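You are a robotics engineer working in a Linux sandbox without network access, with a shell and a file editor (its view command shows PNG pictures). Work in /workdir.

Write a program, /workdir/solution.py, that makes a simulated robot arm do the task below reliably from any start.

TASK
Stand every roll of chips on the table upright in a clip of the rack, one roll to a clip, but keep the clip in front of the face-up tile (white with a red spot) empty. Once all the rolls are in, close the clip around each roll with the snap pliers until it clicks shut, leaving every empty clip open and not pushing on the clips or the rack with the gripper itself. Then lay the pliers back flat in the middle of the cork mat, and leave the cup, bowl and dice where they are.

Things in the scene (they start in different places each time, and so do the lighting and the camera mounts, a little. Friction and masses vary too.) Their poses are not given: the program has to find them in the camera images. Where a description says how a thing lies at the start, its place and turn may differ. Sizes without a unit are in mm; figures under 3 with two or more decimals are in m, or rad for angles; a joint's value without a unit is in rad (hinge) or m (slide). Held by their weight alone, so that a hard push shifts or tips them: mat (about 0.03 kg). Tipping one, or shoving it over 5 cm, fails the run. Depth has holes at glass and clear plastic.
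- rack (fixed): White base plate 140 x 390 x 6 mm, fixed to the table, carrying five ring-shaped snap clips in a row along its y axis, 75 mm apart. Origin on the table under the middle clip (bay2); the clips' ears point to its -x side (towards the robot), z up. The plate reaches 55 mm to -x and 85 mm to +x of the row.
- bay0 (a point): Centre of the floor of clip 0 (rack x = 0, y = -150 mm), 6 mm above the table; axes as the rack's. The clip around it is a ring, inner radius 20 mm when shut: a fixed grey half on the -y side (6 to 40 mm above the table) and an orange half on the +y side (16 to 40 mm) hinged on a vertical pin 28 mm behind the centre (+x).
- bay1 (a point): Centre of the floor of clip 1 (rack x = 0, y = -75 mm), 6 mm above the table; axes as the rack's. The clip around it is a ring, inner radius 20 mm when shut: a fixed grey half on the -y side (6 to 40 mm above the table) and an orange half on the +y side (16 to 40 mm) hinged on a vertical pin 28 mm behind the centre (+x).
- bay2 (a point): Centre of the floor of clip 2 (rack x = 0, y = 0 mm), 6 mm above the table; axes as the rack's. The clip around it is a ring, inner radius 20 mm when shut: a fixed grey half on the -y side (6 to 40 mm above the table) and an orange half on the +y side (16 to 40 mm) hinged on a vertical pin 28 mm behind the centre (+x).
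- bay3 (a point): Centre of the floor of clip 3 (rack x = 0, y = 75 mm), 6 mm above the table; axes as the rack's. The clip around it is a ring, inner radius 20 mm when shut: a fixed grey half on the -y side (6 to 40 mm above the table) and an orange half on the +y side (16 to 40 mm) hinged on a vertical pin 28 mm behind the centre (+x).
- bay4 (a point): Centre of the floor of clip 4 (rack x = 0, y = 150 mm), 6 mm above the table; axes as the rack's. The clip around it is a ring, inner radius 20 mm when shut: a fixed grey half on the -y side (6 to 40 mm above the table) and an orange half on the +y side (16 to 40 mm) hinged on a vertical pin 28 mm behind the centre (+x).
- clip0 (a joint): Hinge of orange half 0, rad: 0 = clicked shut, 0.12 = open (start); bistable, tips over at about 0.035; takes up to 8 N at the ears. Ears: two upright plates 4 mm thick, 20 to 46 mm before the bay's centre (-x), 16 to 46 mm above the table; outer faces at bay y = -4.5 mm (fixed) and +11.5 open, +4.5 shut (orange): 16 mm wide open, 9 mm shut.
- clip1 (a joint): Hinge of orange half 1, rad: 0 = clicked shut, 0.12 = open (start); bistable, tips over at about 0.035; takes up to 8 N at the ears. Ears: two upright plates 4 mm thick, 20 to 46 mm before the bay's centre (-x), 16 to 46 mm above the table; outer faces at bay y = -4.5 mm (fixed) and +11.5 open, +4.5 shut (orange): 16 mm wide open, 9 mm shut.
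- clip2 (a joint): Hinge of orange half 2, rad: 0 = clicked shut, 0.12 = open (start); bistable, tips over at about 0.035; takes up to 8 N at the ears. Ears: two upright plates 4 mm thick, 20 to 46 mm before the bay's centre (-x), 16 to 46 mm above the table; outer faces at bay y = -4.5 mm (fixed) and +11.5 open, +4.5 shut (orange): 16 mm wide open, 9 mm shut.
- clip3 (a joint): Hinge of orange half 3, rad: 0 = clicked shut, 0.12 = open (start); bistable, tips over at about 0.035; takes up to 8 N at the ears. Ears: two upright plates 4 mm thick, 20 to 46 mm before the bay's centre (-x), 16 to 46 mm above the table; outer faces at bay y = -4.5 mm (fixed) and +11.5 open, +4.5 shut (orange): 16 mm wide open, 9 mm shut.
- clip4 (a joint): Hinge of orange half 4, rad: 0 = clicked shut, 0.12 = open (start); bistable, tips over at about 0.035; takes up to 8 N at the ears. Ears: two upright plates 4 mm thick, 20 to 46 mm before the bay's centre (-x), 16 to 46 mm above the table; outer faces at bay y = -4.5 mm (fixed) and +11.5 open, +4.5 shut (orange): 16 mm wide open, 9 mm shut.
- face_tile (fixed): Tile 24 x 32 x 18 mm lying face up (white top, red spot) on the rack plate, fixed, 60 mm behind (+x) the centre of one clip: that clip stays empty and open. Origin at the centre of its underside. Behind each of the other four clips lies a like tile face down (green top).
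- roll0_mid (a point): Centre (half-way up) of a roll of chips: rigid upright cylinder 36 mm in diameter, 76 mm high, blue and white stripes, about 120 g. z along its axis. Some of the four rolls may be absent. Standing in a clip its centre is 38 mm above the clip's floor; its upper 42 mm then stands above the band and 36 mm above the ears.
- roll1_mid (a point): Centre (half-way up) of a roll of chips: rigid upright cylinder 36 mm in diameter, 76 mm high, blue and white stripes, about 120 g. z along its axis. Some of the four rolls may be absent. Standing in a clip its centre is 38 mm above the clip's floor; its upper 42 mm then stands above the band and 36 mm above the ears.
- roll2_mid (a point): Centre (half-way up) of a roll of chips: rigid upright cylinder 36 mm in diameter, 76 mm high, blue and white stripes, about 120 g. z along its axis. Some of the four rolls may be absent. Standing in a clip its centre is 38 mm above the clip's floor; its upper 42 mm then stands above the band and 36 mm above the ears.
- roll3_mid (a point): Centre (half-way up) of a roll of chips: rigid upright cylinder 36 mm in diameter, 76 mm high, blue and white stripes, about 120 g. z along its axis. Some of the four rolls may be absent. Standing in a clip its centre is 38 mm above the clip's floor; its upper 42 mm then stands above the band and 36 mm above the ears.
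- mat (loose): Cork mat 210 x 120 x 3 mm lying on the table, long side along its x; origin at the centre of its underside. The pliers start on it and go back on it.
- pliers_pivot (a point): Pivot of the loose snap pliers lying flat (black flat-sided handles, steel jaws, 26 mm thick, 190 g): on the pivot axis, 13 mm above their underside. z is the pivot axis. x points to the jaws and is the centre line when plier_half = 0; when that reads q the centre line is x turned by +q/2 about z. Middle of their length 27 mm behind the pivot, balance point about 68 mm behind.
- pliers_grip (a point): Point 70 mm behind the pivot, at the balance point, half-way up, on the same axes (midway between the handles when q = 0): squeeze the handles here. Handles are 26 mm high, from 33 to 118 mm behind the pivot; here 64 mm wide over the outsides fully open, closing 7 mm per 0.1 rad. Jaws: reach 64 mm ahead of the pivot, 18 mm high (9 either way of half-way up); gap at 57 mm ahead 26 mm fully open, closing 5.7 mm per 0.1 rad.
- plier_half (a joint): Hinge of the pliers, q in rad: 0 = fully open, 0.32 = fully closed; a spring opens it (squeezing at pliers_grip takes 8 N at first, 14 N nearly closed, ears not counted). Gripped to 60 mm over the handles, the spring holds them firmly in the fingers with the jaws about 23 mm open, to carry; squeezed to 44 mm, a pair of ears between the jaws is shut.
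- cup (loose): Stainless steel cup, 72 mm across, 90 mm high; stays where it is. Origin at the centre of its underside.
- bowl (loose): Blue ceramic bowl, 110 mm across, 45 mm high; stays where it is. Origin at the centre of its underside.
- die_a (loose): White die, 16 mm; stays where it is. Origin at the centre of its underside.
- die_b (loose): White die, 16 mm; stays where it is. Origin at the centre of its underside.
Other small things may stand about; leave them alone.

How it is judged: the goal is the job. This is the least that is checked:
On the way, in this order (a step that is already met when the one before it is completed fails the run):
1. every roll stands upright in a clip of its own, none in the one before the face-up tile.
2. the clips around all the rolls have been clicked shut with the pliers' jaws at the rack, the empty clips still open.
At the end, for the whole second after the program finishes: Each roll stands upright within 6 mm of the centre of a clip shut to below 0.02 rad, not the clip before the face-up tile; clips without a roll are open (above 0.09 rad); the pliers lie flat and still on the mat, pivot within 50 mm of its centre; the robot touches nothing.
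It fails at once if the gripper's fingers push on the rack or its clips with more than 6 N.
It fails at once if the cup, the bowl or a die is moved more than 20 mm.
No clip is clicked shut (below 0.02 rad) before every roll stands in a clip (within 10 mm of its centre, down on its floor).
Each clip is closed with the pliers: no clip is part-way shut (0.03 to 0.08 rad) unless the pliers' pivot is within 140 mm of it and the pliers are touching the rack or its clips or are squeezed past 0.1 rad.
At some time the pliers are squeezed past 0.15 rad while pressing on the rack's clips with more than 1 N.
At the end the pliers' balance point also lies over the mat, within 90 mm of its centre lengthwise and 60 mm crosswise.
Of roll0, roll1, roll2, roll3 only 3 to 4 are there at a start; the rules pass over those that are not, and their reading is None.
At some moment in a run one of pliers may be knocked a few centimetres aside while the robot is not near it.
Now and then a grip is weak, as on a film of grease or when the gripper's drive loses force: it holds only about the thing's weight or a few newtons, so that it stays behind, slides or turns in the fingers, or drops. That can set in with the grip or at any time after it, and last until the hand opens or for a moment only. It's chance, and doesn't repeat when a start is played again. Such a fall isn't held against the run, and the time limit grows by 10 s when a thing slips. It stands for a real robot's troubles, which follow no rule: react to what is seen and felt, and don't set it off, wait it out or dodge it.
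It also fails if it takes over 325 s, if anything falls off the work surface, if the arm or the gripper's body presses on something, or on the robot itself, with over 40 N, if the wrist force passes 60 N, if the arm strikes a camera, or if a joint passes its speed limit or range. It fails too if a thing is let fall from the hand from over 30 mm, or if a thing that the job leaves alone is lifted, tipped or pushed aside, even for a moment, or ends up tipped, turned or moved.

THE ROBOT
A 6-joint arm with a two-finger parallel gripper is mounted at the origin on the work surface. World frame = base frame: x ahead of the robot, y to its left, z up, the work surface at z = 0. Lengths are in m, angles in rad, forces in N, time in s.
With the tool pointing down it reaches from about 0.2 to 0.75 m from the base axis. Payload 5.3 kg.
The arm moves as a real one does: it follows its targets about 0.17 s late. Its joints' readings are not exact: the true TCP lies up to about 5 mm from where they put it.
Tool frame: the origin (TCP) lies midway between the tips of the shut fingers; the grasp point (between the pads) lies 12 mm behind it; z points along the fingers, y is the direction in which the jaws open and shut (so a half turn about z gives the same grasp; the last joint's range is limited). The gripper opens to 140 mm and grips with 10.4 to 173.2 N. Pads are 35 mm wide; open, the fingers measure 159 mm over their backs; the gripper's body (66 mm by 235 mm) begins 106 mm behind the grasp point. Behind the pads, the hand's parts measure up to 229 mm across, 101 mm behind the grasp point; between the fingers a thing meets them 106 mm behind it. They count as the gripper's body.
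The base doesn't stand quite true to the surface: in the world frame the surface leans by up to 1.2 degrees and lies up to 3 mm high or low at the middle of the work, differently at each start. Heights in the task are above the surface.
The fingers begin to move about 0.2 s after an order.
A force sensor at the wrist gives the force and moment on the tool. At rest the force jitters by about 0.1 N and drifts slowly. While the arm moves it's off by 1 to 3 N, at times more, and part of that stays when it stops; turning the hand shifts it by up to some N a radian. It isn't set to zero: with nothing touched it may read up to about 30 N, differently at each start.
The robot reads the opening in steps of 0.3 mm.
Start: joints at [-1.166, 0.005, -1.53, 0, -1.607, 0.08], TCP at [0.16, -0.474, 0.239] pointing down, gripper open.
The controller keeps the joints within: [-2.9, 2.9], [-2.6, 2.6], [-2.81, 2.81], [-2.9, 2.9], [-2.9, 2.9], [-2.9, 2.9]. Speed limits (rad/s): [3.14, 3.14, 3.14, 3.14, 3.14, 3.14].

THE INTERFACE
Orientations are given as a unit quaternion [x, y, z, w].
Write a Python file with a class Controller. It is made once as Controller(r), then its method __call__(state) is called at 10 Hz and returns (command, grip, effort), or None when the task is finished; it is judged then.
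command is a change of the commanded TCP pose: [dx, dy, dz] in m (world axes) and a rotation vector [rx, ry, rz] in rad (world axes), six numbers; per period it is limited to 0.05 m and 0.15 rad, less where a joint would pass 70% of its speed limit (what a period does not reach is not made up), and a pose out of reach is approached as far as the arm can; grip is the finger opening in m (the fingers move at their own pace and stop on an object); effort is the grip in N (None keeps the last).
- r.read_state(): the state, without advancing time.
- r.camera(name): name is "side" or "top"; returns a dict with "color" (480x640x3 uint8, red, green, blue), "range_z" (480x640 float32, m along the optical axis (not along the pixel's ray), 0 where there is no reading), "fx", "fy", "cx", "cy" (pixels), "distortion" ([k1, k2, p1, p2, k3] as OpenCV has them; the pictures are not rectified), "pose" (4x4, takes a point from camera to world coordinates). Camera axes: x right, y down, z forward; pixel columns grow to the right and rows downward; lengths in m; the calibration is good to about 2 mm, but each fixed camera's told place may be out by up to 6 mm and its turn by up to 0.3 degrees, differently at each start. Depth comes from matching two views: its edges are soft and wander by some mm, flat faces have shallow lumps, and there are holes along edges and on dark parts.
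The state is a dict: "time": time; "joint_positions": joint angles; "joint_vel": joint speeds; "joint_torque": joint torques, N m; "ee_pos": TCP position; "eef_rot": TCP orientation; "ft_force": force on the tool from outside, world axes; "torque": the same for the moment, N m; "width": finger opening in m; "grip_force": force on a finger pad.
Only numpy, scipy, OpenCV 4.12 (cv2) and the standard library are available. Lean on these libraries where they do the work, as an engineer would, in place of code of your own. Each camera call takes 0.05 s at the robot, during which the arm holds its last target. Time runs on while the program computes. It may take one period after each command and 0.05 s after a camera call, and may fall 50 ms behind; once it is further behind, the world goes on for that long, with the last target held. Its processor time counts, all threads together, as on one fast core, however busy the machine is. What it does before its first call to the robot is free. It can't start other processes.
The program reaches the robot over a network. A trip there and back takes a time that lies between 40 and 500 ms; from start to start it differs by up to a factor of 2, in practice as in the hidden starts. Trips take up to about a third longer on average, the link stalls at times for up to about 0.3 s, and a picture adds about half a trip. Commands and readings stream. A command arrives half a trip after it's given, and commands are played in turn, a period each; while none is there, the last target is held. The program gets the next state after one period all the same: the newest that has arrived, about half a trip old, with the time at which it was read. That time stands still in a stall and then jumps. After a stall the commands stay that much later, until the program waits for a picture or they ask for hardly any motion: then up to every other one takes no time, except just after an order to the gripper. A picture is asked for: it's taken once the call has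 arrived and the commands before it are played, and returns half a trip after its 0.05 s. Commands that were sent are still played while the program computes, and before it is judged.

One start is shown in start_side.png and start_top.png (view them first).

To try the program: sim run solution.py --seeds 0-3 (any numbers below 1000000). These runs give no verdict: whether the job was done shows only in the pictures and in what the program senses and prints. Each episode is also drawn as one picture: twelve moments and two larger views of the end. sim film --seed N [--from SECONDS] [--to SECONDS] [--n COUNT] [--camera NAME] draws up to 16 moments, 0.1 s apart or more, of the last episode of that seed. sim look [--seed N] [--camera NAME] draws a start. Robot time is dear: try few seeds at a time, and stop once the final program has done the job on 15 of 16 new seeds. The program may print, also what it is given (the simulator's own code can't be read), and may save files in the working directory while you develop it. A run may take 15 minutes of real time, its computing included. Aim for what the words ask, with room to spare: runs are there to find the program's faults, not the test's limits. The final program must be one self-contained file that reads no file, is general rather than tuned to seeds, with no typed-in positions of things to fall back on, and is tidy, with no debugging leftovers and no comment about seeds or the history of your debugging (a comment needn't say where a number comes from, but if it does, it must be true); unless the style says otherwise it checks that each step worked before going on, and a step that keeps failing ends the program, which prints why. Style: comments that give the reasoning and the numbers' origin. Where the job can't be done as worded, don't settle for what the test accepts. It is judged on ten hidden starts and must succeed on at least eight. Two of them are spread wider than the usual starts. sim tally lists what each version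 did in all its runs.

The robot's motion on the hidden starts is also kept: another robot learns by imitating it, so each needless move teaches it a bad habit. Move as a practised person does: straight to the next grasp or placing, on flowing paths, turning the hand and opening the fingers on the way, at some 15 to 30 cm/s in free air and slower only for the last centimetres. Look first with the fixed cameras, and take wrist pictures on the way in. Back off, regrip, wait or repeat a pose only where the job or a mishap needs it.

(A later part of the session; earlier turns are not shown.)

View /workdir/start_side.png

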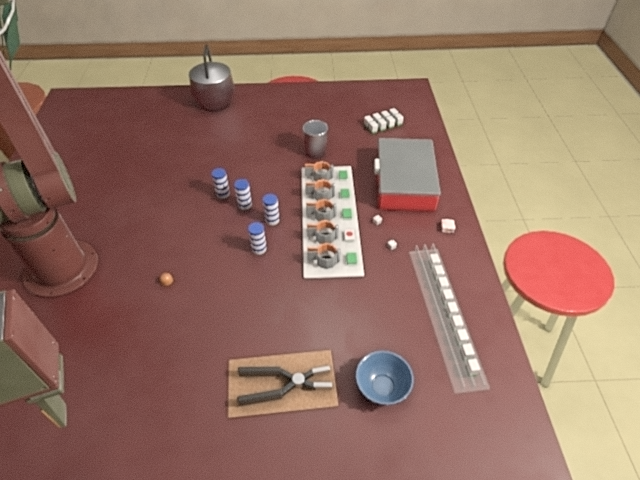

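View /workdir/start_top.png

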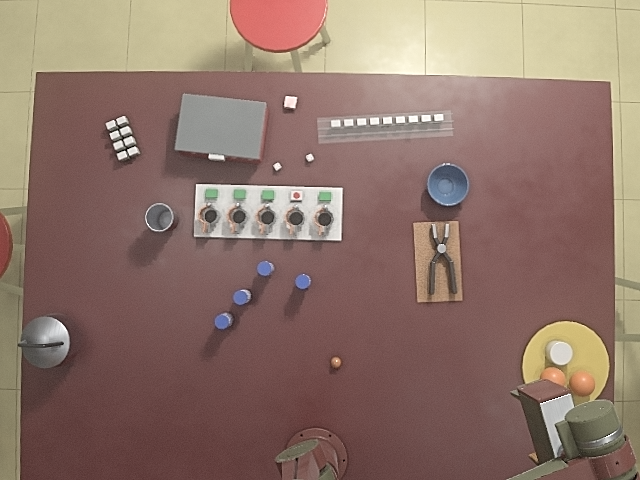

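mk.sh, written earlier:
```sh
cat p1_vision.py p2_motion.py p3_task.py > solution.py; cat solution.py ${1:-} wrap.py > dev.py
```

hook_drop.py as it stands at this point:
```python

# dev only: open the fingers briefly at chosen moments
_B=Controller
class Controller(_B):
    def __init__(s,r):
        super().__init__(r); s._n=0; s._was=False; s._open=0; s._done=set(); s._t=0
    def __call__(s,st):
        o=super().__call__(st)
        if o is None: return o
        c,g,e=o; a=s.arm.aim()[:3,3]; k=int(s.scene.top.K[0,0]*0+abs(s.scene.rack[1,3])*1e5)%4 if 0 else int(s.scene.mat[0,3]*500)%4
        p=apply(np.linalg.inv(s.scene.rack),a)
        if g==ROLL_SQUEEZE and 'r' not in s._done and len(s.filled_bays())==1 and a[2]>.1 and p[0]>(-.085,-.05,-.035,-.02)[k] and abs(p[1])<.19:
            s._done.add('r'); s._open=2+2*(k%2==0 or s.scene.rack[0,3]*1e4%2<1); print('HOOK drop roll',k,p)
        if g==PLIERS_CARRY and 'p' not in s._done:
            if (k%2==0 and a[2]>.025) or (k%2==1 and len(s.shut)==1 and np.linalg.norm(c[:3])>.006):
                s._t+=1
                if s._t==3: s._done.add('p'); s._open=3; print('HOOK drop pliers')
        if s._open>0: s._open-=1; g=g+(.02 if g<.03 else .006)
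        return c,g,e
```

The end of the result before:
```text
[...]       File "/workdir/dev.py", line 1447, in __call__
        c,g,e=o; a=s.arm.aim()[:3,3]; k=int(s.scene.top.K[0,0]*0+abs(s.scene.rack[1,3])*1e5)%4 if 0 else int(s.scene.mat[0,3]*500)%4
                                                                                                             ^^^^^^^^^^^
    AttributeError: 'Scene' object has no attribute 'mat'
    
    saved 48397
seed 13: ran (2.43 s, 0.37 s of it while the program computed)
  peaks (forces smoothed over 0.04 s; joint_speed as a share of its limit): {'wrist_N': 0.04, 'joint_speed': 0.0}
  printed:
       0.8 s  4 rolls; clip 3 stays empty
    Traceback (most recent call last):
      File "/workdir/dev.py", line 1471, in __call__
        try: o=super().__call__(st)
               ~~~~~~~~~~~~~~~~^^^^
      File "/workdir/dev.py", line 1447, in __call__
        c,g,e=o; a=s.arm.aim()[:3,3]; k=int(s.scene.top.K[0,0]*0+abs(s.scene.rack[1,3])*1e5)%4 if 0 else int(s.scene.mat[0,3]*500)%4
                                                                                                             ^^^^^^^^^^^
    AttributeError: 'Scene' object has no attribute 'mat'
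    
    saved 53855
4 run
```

```bash
cd /workdir; sed -i 's/k=int(s.scene.top.*$/k=int(s.mat[0,3]*500)%4 if not hasattr(s,"_k") else s._k; s._k=k/' hook_drop.py
python3 - <<'E'
s=open('hook_drop.py').read()
s=s.replace("        if s._open>0:","""        if k>=2 and len(s.shut)==2 and 'w' not in s._done and g<PLIERS_CARRY+.001: e=10.4; s._w=1
        if getattr(s,'_w',0) and g>.07: s._done.add('w')
        if s._open>0:""")
open('hook_drop.py','w').write(s)
E
sh mk.sh hook_drop.py; sim run dev.py --seeds 10-13 | grep -v "DBG \(ears\)"
```

```text
seed 10: stopped at 47.35 s: the force at the wrist passed 60 N (47.35 s, 4.82 s of it while the program computed)
  peaks (forces smoothed over 0.04 s; joint_speed as a share of its limit): {'wrist_N': 75.04, 'joint_speed': 0.34}
  printed:
       0.8 s  3 rolls; clip 2 stays empty
       9.0 s  DBG held [ 0.4  0.1 -1. ] [0.011 0.001] [0.94 0.94 0.83 0.83] -3.6
      11.4 s  a roll stands in clip 3
    HOOK drop roll 1 [-0.03798919  0.17045735  0.11171006]
      16.6 s  the roll is not in the fingers
      25.5 s  a roll is tilted by 89 degrees
      25.5 s  DBG [0.5675218  0.31263798 0.01682643] 0.9497624211745939
       FORCE 36.9 [-3. -2. 19.] [0.486 0.318 0.007] [ 0.01 -0.01 -1.  ] 0.036
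       FORCE 37.2 [-6. -2. 25.] [0.486 0.318 0.007] [ 0.01 -0.01 -1.  ] 0.036
      43.3 s  a roll is tilted by 138 degrees
      43.3 s  DBG [0.49712448 0.29765725 0.03109425] 1.7329238710134727
seed 11: ran (112.23 s, 3.31 s of it while the program computed)
  peaks (forces smoothed over 0.04 s; joint_speed as a share of its limit): {'wrist_N': 22.69, 'joint_speed': 0.44}
  printed:
       0.9 s  4 rolls; clip 1 stays empty
       9.5 s  DBG held [ 0.9 -0.5 -0.4] [0.004 0.008] [0.92 0.92 0.84 0.84] 3.7
      11.8 s  a roll stands in clip 3
    HOOK drop roll 0 [-0.06585911  0.16729926  0.1116204 ]
      17.1 s  the roll is not in the fingers
      21.1 s  a roll is tilted by 90 degrees
      21.1 s  DBG [0.499726   0.25187756 0.01894146] -2.8927542068153054
       FORCE 29.6 [-4. -2. 14.] [0.474 0.259 0.009] [ 0. -0. -1.] 0.036
       FORCE 29.9 [-6. -2. 23.] [0.475 0.259 0.008] [ 0. -0. -1.] 0.036
      34.2 s  a roll is tilted by 88 degrees
      34.2 s  DBG [0.49375612 0.22903555 0.01517682] 2.09434476982467
       FORCE 41.6 [ 0. -5. 15.] [0.475 0.258 0.036] [-0.34  0.62 -0.71] 0.036
       FORCE 41.9 [-1. -7. 20.] [0.475 0.258 0.035] [-0.34  0.62 -0.71] 0.036
      49.0 s  DBG held [ 0.7 -0.3 -1. ] [0.011 0.005] [0.97 0.97 0.89 0.89] -1.9
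      51.3 s  a roll stands in clip 4
      56.7 s  DBG held [ 0.8 -0.2 -2.6] [0.006 0.005] [0.92 0.94 0.94 0.76] -3.8
      58.9 s  a roll stands in clip 2
      64.0 s  DBG held [ 0.9 -0.1 -0.5] [0.    0.003] [0.94 0.94 0.81 0.81] 1.2
      66.3 s  a roll stands in clip 0
      70.3 s  DBG off middle 0.0140 set()
    HOOK drop pliers
      73.1 s  the pliers are not in the fingers
      75.6 s  DBG off middle 0.0771 set()
      82.3 s  DBG pliers [ 1.1 -3.6  4.8] [ 1.1  3.6 -9.8] [0.94 0.86] w 0.0631 f 7.4
      84.1 s  DBG squeezed w 0.0445 f 44.2 [-0.2 -1.6  0.6]
      84.7 s  clip 0 is squeezed shut
      87.1 s  DBG pliers [0.2 0.2 9.3] [  1.4   3.3 -19.1] [0.92 0.88] w 0.0631 f 7.3
      87.1 s  the pliers have shifted in the fingers
      89.7 s  DBG off middle 0.4037 {0}
      93.4 s  DBG pliers [0.3 3.6 0. ] [ 0.3 -3.6  0.3] [0.99 0.79] w 0.0631 f 7.2
      95.2 s  DBG squeezed w 0.0445 f 45.7 [-10.8  -7.3   0.5]
      95.8 s  clip 2 is squeezed shut
      97.8 s  DBG pliers [ 0.8 -2.8 -0. ] [ 1.1 -0.9 -0.5] [0.96 0.84] w 0.0631 f 7.2
      99.7 s  DBG squeezed w 0.0443 f 45.1 [-6.1 -5.9  0.2]
     100.4 s  clip 3 is squeezed shut
     102.4 s  DBG pliers [ 1.6 -3.9  0. ] [ 2.7  3.  -1.4] [0.9  0.84] w 0.0631 f 7.2
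     104.3 s  DBG squeezed w 0.0440 f 44.8 [-7.  -5.8  0.8]
     104.9 s  clip 4 is squeezed shut
     110.7 s  DBG off middle 0.0037 {0, 2, 3, 4}
    Done.
    saved 47983
seed 12: ran (93.89 s, 0.83 s of it while the program computed)
  peaks (forces smoothed over 0.04 s; joint_speed as a share of its limit): {'wrist_N': 24.73, 'joint_speed': 0.38}
  printed:
       0.9 s  4 rolls; clip 0 stays empty
       9.4 s  DBG held [ 2.1 -0.2 -0.4] [-0.002  0.004] [1.  1.  0.9 0.9] 0.3
      11.8 s  a roll stands in clip 2
    HOOK drop roll 3 [-0.00828257  0.15132691  0.11152994]
      16.7 s  DBG held [ -3.6  -3.4 -18.4] [0.084 0.054] [0.67 0.65 0.97 0.97] 2.3
      16.7 s  the roll has shifted in the fingers
      16.7 s  the roll is set down to be gripped afresh
       FORCE 20.4 [-4. -1. 16.] [0.353 0.38  0.069] [ 0.09  0.05 -0.99] 0.036
       FORCE 20.8 [-6. -3. 25.] [0.353 0.38  0.069] [ 0.09  0.06 -0.99] 0.036
      27.1 s  DBG held [ 2.5 -0.7 -0. ] [0.008 0.011] [0.98 0.98 0.89 0.89] 4.3
      29.5 s  a roll stands in clip 4
      34.4 s  DBG held [ 2.3 -0.8  0. ] [0.004 0.015] [0.98 0.98 0.89 0.9 ] 4.2
      36.7 s  a roll stands in clip 3
      41.5 s  DBG held [ 1.3 -0.3 -0.4] [0.01  0.006] [1.   1.   0.89 0.89] 3.7
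      43.8 s  a roll stands in clip 1
      48.1 s  DBG off middle 0.0075 set()
      53.0 s  DBG pliers [ 0.4 -1.7  0. ] [ 0.4  1.7 -0.3] [0.92 0.71] w 0.0631 f 7.2
      54.8 s  DBG squeezed w 0.0445 f 45.4 [-10.   -3.2   0.1]
      55.5 s  clip 1 is squeezed shut
    HOOK drop pliers
      56.4 s  the pliers are not in the fingers
      59.1 s  DBG off middle 0.4628 {1}
      62.9 s  DBG pliers [0.2 0.3 0. ] [ 0.2 -0.3 -0.8] [0.93 0.82] w 0.0631 f 7.4
      64.7 s  DBG squeezed w 0.0445 f 45.0 [-4.8 -3.8 -0.4]
      65.3 s  clip 2 is squeezed shut
      67.5 s  DBG pliers [1.7 0.5 0. ] [ 1.9 -0.8 -1.8] [0.94 0.79] w 0.0631 f 7.4
      70.8 s  DBG squeezed w 0.0583 f 10.7 [-0.8  5.1 -0.7]
      70.8 s  the pliers did not close on clip 3
      72.5 s  DBG pliers [ 1.4 -3.3  0. ] [ 3.3  2.5 -1.8] [0.97 0.81] w 0.0631 f 7.3
      75.9 s  DBG off middle 0.5420 {1, 2}
      79.4 s  DBG pliers [-1.7  0.2 -0. ] [-1.7 -0.2 -4. ] [0.92 0.72] w 0.0631 f 7.4
      81.2 s  DBG squeezed w 0.0448 f 45.3 [-22.4  -5.6   1.3]
       FORCE 81.2 [-18. -15.  -0.] [0.332 0.142 0.023] [-0. -0. -1.] 0.045
       FORCE 81.5 [-17. -13.   0.] [0.332 0.142 0.023] [-0. -0. -1.] 0.045
      81.8 s  clip 3 is squeezed shut
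      83.9 s  DBG pliers [ 2.4 -2.1  0. ] [ 0.7  1.9 -2.1] [1.   0.77] w 0.0631 f 7.4
      85.7 s  DBG squeezed w 0.0448 f 44.6 [-9.1 -6.3  0.6]
      86.3 s  clip 4 is squeezed shut
      92.4 s  DBG off middle 0.0017 {1, 2, 3, 4}
    Done.
    saved 48397
seed 13: ran (142.44 s, 12.62 s of it while the program computed)
  peaks (forces smoothed over 0.04 s; joint_speed as a share of its limit): {'wrist_N': 22.46, 'joint_speed': 0.52}
  printed:
       0.8 s  4 rolls; clip 3 stays empty
       9.2 s  DBG held [-0.2  0.6 -0.7] [-0.007 -0.009] [0.89 0.89 0.78 0.78] -1.3
      11.4 s  a roll stands in clip 2
    HOOK drop roll 1 [-0.03875006  0.16354154  0.11164664]
      16.7 s  the roll is not in the fingers
      26.0 s  a roll is tilted by 90 degrees
      26.0 s  DBG [0.42531655 0.28486936 0.01651588] 1.452545220035434
       FORCE 35.2 [-2. -1. 16.] [0.467 0.232 0.006] [ 0.01 -0.01 -1.  ] 0.036
      54.6 s  a roll is tilted by 89 degrees
      54.6 s  DBG [0.47843451 0.21686401 0.01637561] 2.076459119487325
      72.6 s  a roll is tilted by 90 degrees
      72.6 s  DBG [0.48098468 0.21899825 0.01624837] 2.087321232242913
       FORCE 82.2 [ 1. -5. 17.] [0.457 0.249 0.034] [-0.34  0.62 -0.71] 0.036
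       FORCE 82.5 [-1. -6. 23.] [0.457 0.249 0.033] [-0.34  0.62 -0.71] 0.036
      90.3 s  DBG held [ 0.1  1.  -2.5] [ 0.    -0.013] [0.95 0.95 0.97 0.89] -4.3
      92.4 s  a roll stands in clip 4
      97.7 s  DBG held [-0.9  1.2 -2.2] [ 0.01  -0.018] [0.92 0.94 0.92 0.78] -3.9
     100.0 s  a roll stands in clip 1
     104.6 s  DBG held [-1.5  1.5 -0.5] [ 0.008 -0.022] [0.87 0.87 0.78 0.78] 4.1
     106.8 s  a roll stands in clip 0
     110.7 s  DBG off middle 0.0124 set()
     115.0 s  DBG pliers [ 3.1  1.1 -1. ] [ 3.2 -1.1  6. ] [0.99 0.89] w 0.0631 f 7.1
     116.6 s  DBG squeezed w 0.0453 f 25.1 [-1.6 -5.1  0.5]
     117.2 s  clip 0 is squeezed shut
    HOOK drop pliers
     118.0 s  the pliers are not in the fingers
     120.5 s  DBG off middle 0.2563 {0}
     124.0 s  DBG pliers [ 0.8  3.6 -1.5] [ 0.8 -3.6  6.5] [0.96 0.95] w 0.0631 f 7.3
     125.8 s  DBG squeezed w 0.0445 f 45.2 [-7.1 -5.9 -0.5]
     126.4 s  clip 1 is squeezed shut
     128.4 s  DBG pliers [ 1.2 -2.7  1.5] [ 2.  -0.9  3.3] [0.99 0.95] w 0.0631 f 7.3
     130.2 s  DBG squeezed w 0.0443 f 45.4 [-7.7 -6.3 -0.9]
     130.8 s  clip 2 is squeezed shut
     133.2 s  DBG pliers [ 1.4 -2.5  0. ] [3.5 1.7 0.8] [1. 1.] w 0.0631 f 7.2
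     135.0 s  DBG squeezed w 0.0443 f 44.7 [-3.2 -4.   0.2]
     135.6 s  clip 4 is squeezed shut
     140.9 s  DBG off middle 0.0036 {0, 1, 2, 4}
    Done.
    saved 53855
seed 10 drawn, picture: /workdir/pics/film_39_10.png
seed 11 drawn, picture: /workdir/pics/film_39_11.png
seed 12 drawn, picture: /workdir/pics/film_39_12.png
seed 13 drawn, picture: /workdir/pics/film_39_13.png
4 run
```

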